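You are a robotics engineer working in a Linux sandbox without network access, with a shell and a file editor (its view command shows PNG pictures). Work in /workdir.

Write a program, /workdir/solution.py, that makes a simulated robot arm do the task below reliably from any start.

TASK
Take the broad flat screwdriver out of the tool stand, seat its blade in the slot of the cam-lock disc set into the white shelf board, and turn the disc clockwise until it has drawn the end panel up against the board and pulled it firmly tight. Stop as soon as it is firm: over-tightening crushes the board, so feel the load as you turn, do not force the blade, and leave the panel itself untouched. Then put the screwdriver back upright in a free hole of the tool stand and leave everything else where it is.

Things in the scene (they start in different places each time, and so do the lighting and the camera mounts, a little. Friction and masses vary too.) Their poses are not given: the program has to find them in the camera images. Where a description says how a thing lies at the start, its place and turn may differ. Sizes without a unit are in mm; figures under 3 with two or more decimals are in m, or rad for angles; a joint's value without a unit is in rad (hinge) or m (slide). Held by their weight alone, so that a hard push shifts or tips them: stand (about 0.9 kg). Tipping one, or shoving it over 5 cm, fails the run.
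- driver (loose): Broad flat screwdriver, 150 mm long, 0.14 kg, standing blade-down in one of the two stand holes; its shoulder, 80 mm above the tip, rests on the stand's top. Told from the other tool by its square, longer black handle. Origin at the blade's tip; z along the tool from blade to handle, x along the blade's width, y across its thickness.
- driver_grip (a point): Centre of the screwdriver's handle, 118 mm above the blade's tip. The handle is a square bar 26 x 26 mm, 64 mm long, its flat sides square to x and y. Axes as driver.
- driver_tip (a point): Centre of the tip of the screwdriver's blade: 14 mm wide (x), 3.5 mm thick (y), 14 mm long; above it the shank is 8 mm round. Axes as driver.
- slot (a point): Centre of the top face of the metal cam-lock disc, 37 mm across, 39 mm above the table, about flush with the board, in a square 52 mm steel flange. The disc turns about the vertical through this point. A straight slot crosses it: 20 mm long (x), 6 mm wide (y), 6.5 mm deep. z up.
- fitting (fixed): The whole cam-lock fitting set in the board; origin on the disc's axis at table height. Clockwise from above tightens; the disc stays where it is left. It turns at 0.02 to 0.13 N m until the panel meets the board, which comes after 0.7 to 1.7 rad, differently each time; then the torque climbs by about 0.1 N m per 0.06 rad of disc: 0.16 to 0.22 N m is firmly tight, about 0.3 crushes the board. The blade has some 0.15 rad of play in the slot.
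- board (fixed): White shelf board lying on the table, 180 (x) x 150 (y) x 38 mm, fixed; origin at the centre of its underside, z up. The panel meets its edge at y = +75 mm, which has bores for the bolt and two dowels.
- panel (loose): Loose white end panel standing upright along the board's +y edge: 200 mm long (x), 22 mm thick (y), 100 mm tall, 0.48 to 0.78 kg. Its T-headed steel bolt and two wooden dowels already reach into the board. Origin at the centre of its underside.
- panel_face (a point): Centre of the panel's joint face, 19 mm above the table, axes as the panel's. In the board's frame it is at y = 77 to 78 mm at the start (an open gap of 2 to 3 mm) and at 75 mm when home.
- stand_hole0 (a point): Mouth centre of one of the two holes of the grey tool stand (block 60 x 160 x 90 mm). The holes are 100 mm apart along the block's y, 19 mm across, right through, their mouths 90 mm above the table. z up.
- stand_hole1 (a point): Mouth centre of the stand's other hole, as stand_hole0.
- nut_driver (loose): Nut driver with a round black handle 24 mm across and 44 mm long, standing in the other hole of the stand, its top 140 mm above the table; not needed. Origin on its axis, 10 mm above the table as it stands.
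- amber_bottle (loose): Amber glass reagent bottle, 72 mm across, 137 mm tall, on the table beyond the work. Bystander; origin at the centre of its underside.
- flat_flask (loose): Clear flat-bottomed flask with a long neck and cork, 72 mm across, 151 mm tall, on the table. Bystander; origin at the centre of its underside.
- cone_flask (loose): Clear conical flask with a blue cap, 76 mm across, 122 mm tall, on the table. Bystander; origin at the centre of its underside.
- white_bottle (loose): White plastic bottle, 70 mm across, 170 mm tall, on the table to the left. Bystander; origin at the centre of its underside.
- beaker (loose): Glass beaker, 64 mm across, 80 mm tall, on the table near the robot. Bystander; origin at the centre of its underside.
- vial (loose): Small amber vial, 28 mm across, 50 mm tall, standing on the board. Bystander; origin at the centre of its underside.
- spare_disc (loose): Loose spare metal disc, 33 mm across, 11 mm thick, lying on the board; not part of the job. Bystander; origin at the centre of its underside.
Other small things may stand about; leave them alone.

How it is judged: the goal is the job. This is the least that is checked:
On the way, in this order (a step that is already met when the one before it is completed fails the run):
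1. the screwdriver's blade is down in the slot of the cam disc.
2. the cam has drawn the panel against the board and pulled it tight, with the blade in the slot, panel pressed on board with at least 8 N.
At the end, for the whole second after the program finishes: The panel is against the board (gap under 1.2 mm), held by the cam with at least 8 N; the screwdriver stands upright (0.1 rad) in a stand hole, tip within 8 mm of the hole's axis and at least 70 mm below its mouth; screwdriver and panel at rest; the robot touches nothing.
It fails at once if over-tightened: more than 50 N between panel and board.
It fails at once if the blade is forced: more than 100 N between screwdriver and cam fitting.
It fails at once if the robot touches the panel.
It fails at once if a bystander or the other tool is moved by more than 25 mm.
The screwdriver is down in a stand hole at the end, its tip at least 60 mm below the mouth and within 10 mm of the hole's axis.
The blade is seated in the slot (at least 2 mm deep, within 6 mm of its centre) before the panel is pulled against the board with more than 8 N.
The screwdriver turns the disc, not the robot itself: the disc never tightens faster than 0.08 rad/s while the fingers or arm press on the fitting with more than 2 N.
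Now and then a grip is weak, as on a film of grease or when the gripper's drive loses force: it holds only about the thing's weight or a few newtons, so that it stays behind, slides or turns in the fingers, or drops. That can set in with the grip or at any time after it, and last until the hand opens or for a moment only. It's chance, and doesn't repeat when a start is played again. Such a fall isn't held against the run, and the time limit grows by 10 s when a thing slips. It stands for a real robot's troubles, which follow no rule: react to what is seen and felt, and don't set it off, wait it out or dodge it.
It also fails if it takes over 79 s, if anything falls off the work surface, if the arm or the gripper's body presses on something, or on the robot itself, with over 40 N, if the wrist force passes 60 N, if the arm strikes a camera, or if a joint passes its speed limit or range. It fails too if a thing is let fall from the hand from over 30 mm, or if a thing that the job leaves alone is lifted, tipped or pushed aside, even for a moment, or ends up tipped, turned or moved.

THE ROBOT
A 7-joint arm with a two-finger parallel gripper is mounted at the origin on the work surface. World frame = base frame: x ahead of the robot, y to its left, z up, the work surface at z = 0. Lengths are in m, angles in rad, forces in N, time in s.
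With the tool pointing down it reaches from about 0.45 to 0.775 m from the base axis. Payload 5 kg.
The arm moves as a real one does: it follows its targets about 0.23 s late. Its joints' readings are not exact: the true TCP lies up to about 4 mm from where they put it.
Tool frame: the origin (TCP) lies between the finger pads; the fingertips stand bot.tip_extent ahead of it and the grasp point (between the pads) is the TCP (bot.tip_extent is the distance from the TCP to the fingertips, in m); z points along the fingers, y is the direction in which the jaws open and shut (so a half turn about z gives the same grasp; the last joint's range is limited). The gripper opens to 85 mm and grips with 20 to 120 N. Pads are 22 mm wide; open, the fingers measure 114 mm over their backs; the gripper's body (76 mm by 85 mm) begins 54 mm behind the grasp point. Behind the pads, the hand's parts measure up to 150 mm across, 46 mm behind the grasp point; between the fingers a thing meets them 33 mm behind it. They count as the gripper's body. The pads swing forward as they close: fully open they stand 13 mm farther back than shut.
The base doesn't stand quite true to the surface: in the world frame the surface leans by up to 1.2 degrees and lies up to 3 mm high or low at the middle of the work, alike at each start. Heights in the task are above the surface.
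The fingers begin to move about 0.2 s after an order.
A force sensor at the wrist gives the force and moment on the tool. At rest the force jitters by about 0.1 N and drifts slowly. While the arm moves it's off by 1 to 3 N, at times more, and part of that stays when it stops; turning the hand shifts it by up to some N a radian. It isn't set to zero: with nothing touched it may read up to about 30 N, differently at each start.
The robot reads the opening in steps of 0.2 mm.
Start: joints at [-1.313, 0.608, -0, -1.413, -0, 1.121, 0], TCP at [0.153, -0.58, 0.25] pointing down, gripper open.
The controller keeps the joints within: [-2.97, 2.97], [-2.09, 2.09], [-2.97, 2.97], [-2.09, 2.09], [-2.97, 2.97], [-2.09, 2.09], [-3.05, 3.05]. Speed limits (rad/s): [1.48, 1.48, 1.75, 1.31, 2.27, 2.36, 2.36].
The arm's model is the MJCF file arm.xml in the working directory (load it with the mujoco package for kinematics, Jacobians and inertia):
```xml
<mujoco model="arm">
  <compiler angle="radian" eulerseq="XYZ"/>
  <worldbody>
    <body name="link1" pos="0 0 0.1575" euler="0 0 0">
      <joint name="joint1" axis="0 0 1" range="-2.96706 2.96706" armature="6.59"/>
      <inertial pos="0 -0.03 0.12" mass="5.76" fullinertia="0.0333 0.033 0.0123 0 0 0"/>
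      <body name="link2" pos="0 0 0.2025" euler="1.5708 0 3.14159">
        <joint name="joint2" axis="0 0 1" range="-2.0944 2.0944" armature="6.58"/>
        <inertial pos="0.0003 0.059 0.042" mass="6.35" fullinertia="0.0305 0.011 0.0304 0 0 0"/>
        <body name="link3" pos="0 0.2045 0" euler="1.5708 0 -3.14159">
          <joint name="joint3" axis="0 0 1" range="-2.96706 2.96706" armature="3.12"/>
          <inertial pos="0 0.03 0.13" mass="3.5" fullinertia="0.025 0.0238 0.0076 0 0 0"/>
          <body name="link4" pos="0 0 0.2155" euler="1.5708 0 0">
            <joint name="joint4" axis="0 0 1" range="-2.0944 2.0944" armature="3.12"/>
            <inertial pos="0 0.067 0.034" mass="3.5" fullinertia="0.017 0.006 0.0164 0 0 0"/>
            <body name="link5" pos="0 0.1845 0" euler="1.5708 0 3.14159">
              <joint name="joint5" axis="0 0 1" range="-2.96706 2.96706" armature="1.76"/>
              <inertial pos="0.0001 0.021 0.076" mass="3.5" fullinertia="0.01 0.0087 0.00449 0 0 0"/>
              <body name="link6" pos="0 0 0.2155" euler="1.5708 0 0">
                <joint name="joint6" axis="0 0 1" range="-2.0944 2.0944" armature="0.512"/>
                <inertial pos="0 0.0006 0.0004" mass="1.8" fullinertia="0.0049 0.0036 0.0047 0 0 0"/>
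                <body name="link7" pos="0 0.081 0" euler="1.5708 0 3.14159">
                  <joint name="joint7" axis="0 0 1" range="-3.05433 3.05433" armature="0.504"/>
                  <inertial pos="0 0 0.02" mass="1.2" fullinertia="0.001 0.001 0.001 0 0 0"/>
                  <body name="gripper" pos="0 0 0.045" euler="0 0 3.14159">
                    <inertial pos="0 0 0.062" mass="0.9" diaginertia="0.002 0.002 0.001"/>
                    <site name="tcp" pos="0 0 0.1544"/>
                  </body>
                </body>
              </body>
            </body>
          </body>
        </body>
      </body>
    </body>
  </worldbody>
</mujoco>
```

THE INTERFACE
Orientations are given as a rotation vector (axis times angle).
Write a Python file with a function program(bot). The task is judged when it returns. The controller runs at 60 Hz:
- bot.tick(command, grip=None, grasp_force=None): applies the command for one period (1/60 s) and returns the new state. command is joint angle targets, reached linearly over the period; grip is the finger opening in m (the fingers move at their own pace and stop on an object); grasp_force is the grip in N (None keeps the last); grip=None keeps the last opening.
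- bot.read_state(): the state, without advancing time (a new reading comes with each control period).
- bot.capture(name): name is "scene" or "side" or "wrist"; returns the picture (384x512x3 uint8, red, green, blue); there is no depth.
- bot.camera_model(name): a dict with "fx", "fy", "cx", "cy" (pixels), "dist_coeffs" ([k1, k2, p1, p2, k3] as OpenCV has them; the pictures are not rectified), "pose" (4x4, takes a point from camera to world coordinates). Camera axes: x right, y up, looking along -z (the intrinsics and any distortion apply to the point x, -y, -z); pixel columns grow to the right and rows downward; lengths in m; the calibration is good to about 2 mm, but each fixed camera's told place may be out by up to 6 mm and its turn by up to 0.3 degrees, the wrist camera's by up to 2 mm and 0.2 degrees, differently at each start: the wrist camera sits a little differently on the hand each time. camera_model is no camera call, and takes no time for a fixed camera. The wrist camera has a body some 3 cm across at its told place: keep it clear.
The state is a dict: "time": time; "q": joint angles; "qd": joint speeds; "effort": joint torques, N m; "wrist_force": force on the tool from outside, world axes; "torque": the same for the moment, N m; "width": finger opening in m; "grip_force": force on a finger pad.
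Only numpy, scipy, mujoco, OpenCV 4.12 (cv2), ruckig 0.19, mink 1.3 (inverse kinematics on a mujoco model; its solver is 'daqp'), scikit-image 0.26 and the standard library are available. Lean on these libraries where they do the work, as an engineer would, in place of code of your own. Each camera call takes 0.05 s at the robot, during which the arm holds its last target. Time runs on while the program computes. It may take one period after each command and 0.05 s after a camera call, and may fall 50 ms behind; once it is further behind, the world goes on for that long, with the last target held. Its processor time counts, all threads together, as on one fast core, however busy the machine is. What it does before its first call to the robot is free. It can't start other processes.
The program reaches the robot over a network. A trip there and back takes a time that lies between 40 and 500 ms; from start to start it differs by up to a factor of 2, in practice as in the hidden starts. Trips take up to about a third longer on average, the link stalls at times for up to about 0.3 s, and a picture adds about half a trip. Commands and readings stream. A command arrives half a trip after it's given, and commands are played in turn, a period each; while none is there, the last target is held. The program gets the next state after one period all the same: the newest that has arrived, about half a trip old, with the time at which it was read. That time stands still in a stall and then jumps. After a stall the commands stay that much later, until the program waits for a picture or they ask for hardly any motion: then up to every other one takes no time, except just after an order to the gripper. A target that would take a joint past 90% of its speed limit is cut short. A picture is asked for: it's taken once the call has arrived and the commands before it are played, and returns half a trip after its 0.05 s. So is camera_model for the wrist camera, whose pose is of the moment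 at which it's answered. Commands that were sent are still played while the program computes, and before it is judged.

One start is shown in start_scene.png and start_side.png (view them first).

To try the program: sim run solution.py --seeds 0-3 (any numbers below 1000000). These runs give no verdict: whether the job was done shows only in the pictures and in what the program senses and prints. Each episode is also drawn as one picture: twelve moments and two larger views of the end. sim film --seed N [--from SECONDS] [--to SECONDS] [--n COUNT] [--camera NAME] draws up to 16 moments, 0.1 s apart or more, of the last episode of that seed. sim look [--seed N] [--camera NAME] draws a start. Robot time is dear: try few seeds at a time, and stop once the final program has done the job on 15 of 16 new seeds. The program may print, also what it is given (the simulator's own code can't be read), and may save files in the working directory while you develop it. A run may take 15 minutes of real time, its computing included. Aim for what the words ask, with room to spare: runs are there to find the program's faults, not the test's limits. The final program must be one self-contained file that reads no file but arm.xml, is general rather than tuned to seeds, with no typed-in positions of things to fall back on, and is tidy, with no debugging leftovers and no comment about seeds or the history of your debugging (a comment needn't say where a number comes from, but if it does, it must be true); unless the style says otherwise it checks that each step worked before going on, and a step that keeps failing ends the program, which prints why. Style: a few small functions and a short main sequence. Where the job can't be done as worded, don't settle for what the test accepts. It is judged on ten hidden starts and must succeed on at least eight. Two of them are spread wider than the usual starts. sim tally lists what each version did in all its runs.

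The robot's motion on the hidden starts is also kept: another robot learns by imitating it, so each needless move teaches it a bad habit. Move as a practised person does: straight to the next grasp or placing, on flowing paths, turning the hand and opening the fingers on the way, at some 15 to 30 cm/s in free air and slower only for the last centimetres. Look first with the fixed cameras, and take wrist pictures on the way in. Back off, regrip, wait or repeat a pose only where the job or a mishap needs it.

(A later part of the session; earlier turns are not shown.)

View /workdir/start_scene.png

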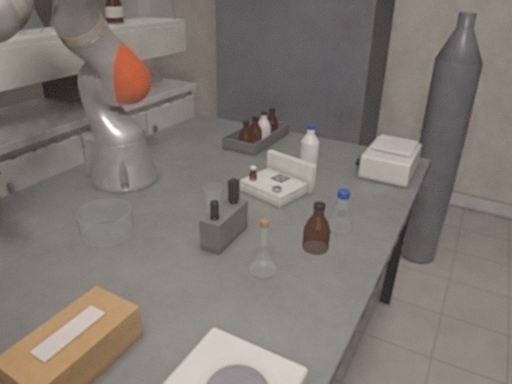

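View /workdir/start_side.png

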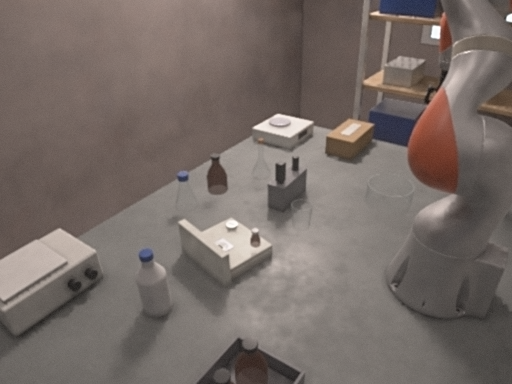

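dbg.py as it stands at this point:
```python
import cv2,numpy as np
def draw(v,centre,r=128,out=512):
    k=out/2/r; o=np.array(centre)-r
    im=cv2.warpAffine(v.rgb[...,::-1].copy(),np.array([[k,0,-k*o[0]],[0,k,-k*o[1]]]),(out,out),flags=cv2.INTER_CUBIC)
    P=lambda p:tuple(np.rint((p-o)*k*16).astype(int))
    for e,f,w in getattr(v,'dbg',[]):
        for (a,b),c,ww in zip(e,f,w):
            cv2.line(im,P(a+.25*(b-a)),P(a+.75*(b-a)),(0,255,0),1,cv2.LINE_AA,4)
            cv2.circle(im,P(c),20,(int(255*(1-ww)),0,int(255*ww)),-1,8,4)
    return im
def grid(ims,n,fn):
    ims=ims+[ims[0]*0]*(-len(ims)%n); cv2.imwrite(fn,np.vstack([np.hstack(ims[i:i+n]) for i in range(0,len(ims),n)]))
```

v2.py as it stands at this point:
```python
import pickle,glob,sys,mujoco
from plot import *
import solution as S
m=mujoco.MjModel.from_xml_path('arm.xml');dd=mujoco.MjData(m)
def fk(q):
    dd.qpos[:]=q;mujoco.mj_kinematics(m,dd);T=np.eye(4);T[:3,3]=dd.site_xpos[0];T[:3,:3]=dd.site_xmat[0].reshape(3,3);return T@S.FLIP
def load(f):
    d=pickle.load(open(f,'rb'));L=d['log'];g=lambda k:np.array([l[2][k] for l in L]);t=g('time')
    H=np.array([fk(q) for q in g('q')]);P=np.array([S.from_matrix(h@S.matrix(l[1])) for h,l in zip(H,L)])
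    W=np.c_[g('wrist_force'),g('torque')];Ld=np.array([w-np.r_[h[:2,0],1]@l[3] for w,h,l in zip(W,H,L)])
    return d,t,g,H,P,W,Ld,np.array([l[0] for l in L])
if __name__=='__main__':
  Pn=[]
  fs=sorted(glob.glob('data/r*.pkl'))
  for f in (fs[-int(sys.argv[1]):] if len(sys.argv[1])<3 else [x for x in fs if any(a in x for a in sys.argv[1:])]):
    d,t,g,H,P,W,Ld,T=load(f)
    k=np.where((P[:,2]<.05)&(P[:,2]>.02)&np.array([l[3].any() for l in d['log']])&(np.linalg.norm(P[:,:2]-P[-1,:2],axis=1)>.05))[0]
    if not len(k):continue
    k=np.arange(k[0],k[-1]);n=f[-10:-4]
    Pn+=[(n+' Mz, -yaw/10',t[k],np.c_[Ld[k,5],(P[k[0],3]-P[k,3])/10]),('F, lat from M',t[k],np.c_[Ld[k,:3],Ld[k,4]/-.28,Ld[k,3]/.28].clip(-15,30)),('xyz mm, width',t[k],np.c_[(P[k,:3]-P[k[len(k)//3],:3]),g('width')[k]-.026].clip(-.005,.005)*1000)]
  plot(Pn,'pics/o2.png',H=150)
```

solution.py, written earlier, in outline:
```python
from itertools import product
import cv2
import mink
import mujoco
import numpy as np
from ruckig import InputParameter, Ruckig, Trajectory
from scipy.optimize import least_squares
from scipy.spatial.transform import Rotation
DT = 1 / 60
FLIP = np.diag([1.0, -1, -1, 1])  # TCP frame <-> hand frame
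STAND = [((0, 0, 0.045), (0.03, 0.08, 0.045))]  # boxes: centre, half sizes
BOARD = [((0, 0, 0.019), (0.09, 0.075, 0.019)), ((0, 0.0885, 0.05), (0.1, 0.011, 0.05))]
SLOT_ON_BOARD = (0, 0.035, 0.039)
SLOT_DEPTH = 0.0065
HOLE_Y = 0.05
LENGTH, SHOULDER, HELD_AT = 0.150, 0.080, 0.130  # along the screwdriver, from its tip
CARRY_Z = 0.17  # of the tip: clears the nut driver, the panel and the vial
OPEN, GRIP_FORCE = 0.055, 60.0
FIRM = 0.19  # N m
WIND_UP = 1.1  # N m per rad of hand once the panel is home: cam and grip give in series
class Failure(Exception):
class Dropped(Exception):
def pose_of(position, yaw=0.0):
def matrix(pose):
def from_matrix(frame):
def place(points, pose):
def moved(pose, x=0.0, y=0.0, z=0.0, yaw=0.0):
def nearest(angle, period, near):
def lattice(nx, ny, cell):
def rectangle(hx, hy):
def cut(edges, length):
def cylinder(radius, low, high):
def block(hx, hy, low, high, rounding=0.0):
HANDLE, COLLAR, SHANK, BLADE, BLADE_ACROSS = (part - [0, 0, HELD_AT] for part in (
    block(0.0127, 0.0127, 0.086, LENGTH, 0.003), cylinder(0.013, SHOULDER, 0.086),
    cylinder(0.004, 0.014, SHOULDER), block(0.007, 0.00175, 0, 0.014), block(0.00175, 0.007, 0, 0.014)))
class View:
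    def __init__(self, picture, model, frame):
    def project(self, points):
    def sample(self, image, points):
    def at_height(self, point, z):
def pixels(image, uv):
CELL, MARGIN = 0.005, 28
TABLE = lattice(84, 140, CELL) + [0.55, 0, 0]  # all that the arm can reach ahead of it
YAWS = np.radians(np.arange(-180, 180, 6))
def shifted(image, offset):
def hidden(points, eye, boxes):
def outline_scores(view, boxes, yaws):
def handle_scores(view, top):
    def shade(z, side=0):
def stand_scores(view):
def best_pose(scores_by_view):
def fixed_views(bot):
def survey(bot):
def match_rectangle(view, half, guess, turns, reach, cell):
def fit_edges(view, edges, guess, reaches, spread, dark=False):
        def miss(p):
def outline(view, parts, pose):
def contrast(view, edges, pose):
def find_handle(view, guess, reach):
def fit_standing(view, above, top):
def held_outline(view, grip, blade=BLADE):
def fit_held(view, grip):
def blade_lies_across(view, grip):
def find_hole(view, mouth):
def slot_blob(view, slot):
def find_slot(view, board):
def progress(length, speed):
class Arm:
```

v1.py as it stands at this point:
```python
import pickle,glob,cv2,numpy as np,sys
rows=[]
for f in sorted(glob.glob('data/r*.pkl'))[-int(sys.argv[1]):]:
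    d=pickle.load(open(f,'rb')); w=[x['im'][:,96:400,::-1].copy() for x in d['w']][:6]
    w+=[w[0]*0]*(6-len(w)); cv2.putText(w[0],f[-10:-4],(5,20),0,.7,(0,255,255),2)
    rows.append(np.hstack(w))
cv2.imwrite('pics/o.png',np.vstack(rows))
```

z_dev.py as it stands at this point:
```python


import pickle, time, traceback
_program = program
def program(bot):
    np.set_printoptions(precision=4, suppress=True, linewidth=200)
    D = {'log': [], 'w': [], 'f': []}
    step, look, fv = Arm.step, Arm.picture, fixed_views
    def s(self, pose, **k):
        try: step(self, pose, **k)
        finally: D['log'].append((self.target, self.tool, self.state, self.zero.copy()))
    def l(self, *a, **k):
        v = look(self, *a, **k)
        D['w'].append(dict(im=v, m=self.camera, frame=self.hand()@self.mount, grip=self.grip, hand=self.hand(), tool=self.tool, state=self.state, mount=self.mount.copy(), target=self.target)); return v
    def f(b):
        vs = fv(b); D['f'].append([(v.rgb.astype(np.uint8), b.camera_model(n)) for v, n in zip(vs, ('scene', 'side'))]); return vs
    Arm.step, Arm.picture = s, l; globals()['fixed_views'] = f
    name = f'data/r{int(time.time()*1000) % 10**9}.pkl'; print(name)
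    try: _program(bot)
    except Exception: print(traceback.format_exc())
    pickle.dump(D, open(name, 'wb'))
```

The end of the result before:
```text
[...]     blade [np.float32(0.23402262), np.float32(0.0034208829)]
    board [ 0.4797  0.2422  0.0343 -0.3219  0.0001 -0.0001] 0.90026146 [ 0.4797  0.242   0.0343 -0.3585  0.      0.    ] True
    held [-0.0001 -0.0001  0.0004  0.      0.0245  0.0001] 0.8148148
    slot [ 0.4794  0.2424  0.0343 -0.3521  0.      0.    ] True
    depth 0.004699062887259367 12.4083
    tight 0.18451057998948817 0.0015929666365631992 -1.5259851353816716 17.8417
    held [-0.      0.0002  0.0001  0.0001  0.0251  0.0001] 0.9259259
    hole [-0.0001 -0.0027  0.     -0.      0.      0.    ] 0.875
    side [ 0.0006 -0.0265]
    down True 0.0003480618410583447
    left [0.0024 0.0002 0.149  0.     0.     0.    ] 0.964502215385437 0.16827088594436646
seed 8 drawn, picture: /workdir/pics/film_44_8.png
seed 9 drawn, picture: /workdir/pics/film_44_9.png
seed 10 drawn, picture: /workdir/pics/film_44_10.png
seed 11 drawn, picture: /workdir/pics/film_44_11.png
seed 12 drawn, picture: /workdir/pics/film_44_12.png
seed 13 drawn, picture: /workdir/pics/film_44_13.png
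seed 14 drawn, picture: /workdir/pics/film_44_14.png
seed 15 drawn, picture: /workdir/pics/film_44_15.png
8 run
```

```bash
cd /workdir; sed -i "s/int(time.time()\*1000) % 10\*\*9}/int(time.time()) % 10**6}{np.random.default_rng().integers(100,999)}/" z_dev.py
cat > t7.py <<'E'
import pickle,glob,sys
from solution import *
from dbg import *
np.set_printoptions(precision=4,suppress=True,linewidth=200)
ims=[]
for f in sorted(glob.glob('data/r*.pkl')):
    d=pickle.load(open(f,'rb'));W=d['w'];V=[View(w['im'],w['m'],w['frame']) for w in W]
    top,a,b=find_handle(V[0],moved(from_matrix(W[0]['hand']),x=.015,z=-.085),.03)
    p,q=fit_standing(V[1],V[0],top);print(f,len(W),p,q)
    ims+=[draw(V[1],(210,255),70,450)]
    v=View(W[2]['im'],W[2]['m'],W[2]['mount']);fit_held(v,W[2]['grip']);v.dbg=v.dbg[-1:];ims+=[draw(v,(215,250),75,450)]
grid(ims,4,'pics/o.png')
E
python t7.py
```

View /workdir/pics/o.png

View /workdir/pics/film_44_13.png

```text
data/r216000554.pkl 6 [ 0.4762 -0.2691  0.1445 -0.4479  0.0031 -0.0048] 0.6105206
held [ 0.0011 -0.0006  0.0023 -0.      0.0127 -0.0005] 0.93333334
data/r216000690.pkl 6 [ 0.5387 -0.1706  0.1388  0.5669  0.      0.0004] 0.5571039
held [-0.0025 -0.0006 -0.0032  0.     -0.0008 -0.0003] 0.8125
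data/r216000770.pkl 6 [ 0.5064 -0.3117  0.1427  0.6356  0.0027 -0.0039] 0.61274797
held [ 0.0002  0.0005  0.0007  0.      0.0194 -0.0001] 0.9677419
data/r216037587.pkl 6 [ 0.6184 -0.1577  0.1416  0.5293  0.0008  0.0009] 0.5354044
held [-0.0003 -0.0003 -0.0001 -0.      0.0175  0.0003] 0.8666667
data/r216058827.pkl 6 [ 0.3656 -0.2917  0.1454 -0.1464  0.0028 -0.0031] 0.55714285
held [ 0.0011 -0.0015  0.0035 -0.      0.0078 -0.0001] 0.96666664
data/r216059343.pkl 6 [ 0.4697 -0.2693  0.1417  0.1717 -0.0001 -0.0007] 0.5714286
held [-0.0008 -0.0013 -0.0002 -0.      0.0014 -0.0002] 0.8666667
data/r216067406.pkl 6 [ 0.6061 -0.1302  0.1419  0.6263  0.0022 -0.0007] 0.5633803
held [-0.      0.001   0.0004  0.      0.0235 -0.0001] 0.93333334
[ WARN:0@2.629] global loadsave.cpp:1063 imwrite_ Unsupported depth image for selected encoder is fallbacked to CV_8U.
```

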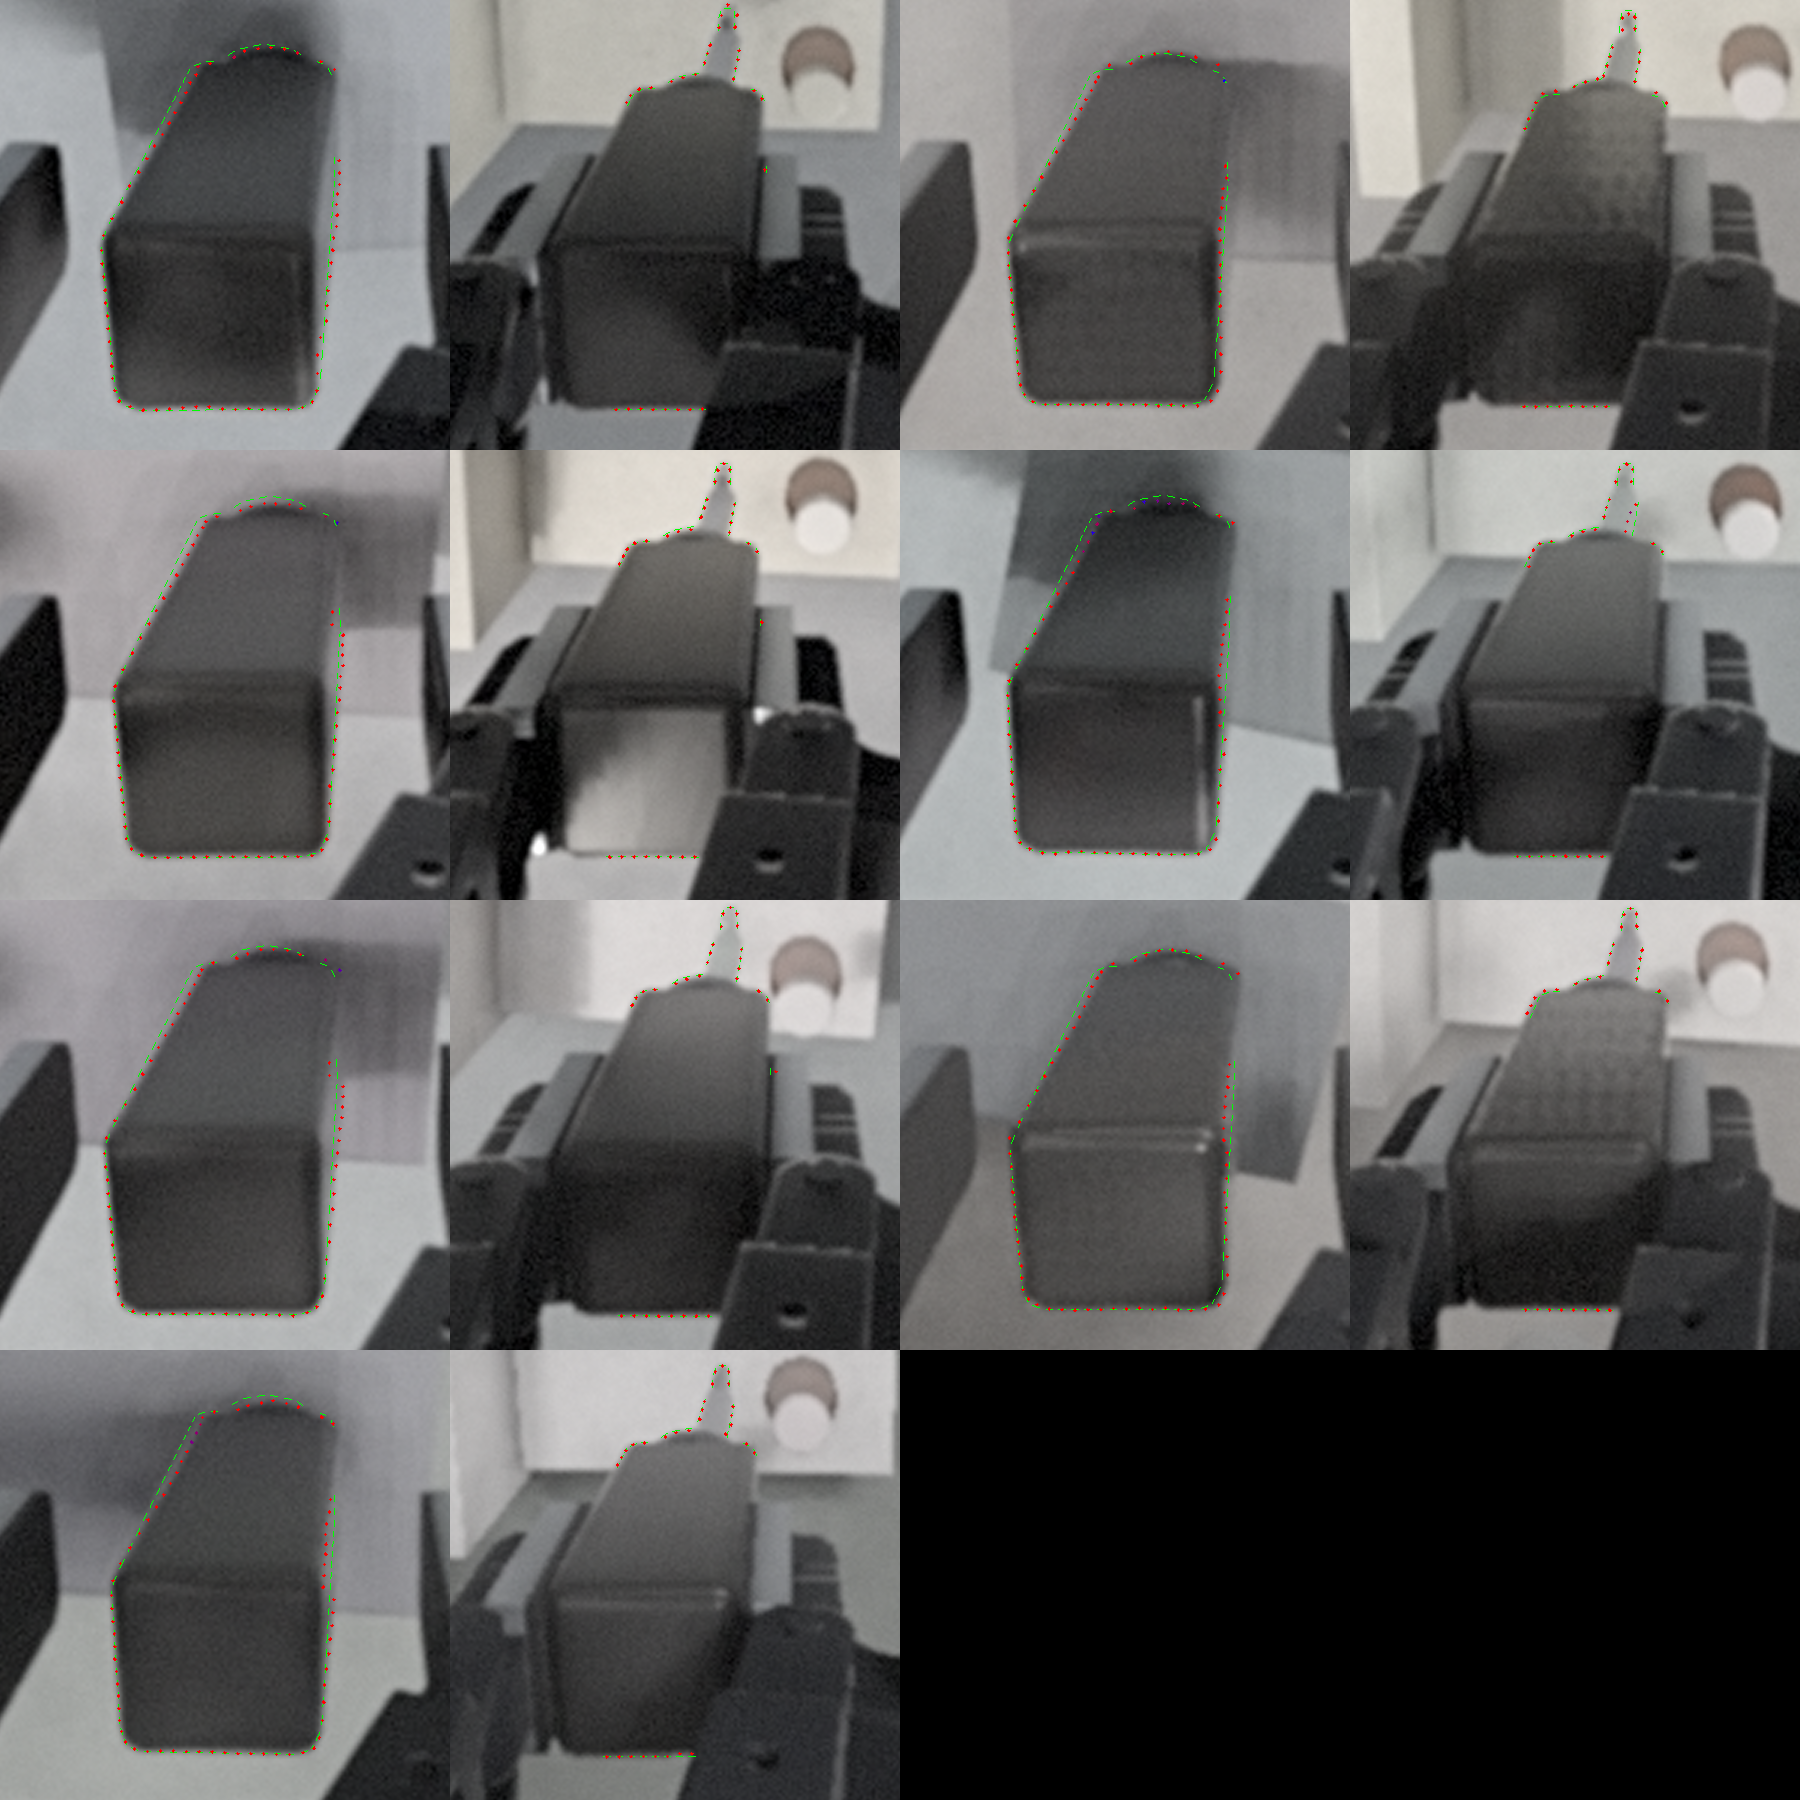

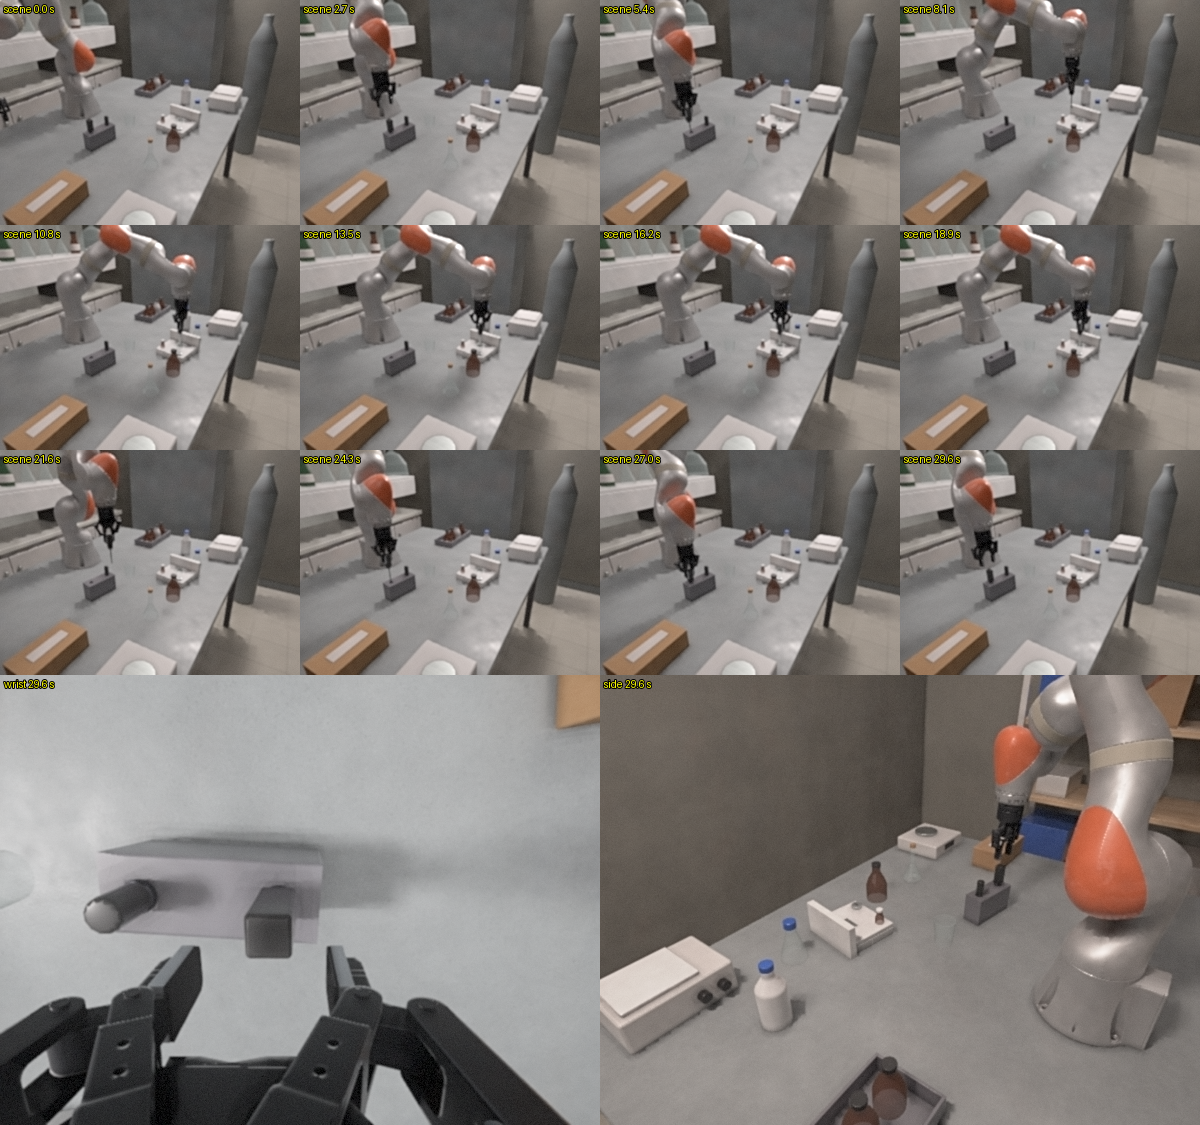

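```bash
cd /workdir; cat > t8.py <<'E'
import pickle,glob,sys,io,contextlib
import solution as S
from solution import *
from v2 import load
np.set_printoptions(precision=1,suppress=True,linewidth=200)
R=[]
for f in sorted(glob.glob('old/r*.pkl'))+sorted(glob.glob('data/r*.pkl')):
    if '590222' in f: continue
    d,t,g,H,P,Wr,Ld,T=load(f);W=d['w'];V=[View(w['im'],w['m'],w['frame']) for w in W]
    with contextlib.redirect_stdout(io.StringIO()):
        top,a,b=find_handle(V[0],moved(from_matrix(W[0]['hand']),x=.015,z=-.085),.03)
        sl=find_slot(V[2],moved(from_matrix(W[2]['hand']),y=.015,x=.01)*[1,1,0,1,0,0])
    k=np.where((t>W[3]['state']['time'])&(Ld[:,2]>3)&np.array([l[3].any() for l in d['log']]))[0][0]
    truth=sl[2]-(0 if '590762' in f else .0065)-.0002-H[k,2,3]+HELD_AT
    R.append((V,W,top,truth))
def variant(tilt,mask,parts,reaches=(5,3,2,2),dark=True):
    out=[];pit=[]
    for V,W,top,truth in R:
        view,above=V[1],V[0]
        guesses=[moved(pose_of(above.at_height(top[:3],top[2]+dz),top[3]),z=HELD_AT-LENGTH+.001) for dz in np.arange(-.012,.0121,.001)]
        e=outline(view,parts,guesses[12]);m=e.mean(1);e=e[mask(*m.T)]
        gs=max(guesses,key=lambda p:contrast(view,e,p))
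        p,q=fit_edges(view,e,gs,reaches,np.array([.005,.005,.005,.03,tilt,tilt]),dark)
        G=from_matrix(np.linalg.inv(W[1]['hand'])@matrix(p));out.append((G[2]-truth)*1000);pit.append(q)
    return np.array(out),np.mean(out).round(1),np.std(out).round(2),np.mean(pit).round(2)
for hw in (.0127,.013):
  parts=(block(hw,hw,.086,.15,.003)-[0,0,HELD_AT],COLLAR)
  for tilt in(.005,.02):
    for n,mask in dict(all=lambda x,y,z:x<9,noflank=lambda x,y,z:~((y<-.008)&(z<.012)&(z>-.04)),top=lambda x,y,z:z>.01,topleft=lambda x,y,z:(z>.01)|(y>.008)).items():
        print(hw,tilt,n,*variant(tilt,mask,parts))
E
python t8.py
```

```text
0.0127 0.005 all [-0.1 -4.2 -2.9  1.8 -3.8  1.1  0.3 -0.8 -1.7  1.8] -0.9 2.13 0.58
0.0127 0.005 noflank [-1.5 -3.5 -3.8  0.7 -2.5 -2.1  0.2 -1.7 -0.7 -0.1] -1.5 1.46 0.66
0.0127 0.005 top [ 0.8 -0.3 -2.   1.2  0.5  1.7  1.7 -0.3  0.9  2.6] 0.7 1.24 0.98
0.0127 0.005 topleft [-0.3 -1.  -2.6  0.5 -1.   1.1  1.  -0.8 -0.1  2.1] -0.1 1.27 0.74
0.0127 0.02 all [ 0.2 -1.  -2.8  1.2 -1.3  0.6  0.3 -0.9 -0.6  1.7] -0.3 1.25 0.9
0.0127 0.02 noflank [ 0.1 -0.9 -2.9  1.1 -1.1 -0.1  0.7 -1.1  0.3  1.5] -0.3 1.23 0.91
0.0127 0.02 top [ 0.8 -0.3 -1.9  1.1  0.4  1.7  1.7 -0.3  0.9  2.6] 0.7 1.22 0.98
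0.0127 0.02 topleft [ 0.1 -0.8 -3.3  0.8 -0.9  0.9  0.8 -0.9  0.   1.8] -0.2 1.36 0.95
0.013 0.005 all [-2.  -3.2 -4.5  0.4 -4.1 -1.3 -1.5 -2.5 -2.1 -0.1] -2.1 1.49 0.65
0.013 0.005 noflank [-2.4 -3.8 -4.6 -0.3 -3.2 -2.2 -1.3 -3.  -1.7 -0.3] -2.3 1.36 0.68
0.013 0.005 top [-1.6 -2.5 -4.2 -1.2 -1.9 -0.6 -0.7 -2.6 -1.2  0.2] -1.6 1.18 0.98
0.013 0.005 topleft [-2.3 -3.3 -4.5 -1.4 -2.8 -1.4 -1.2 -2.9 -2.   0.1] -2.2 1.22 0.75
0.013 0.02 all [-2.1 -3.2 -4.7 -0.8 -3.3 -1.5 -1.9 -2.9 -2.3 -0.4] -2.3 1.21 0.85
0.013 0.02 noflank [-2.1 -2.9 -4.8 -1.  -3.  -1.3 -1.3 -2.9 -1.8 -0.2] -2.1 1.23 0.88
0.013 0.02 top [-1.5 -2.5 -4.2 -1.2 -2.  -0.6 -0.6 -2.6 -1.2  0.1] -1.6 1.18 0.98
0.013 0.02 topleft [-2.1 -2.9 -5.4 -1.9 -3.  -1.3 -1.4 -3.4 -1.9 -0.3] -2.4 1.35 0.95
```

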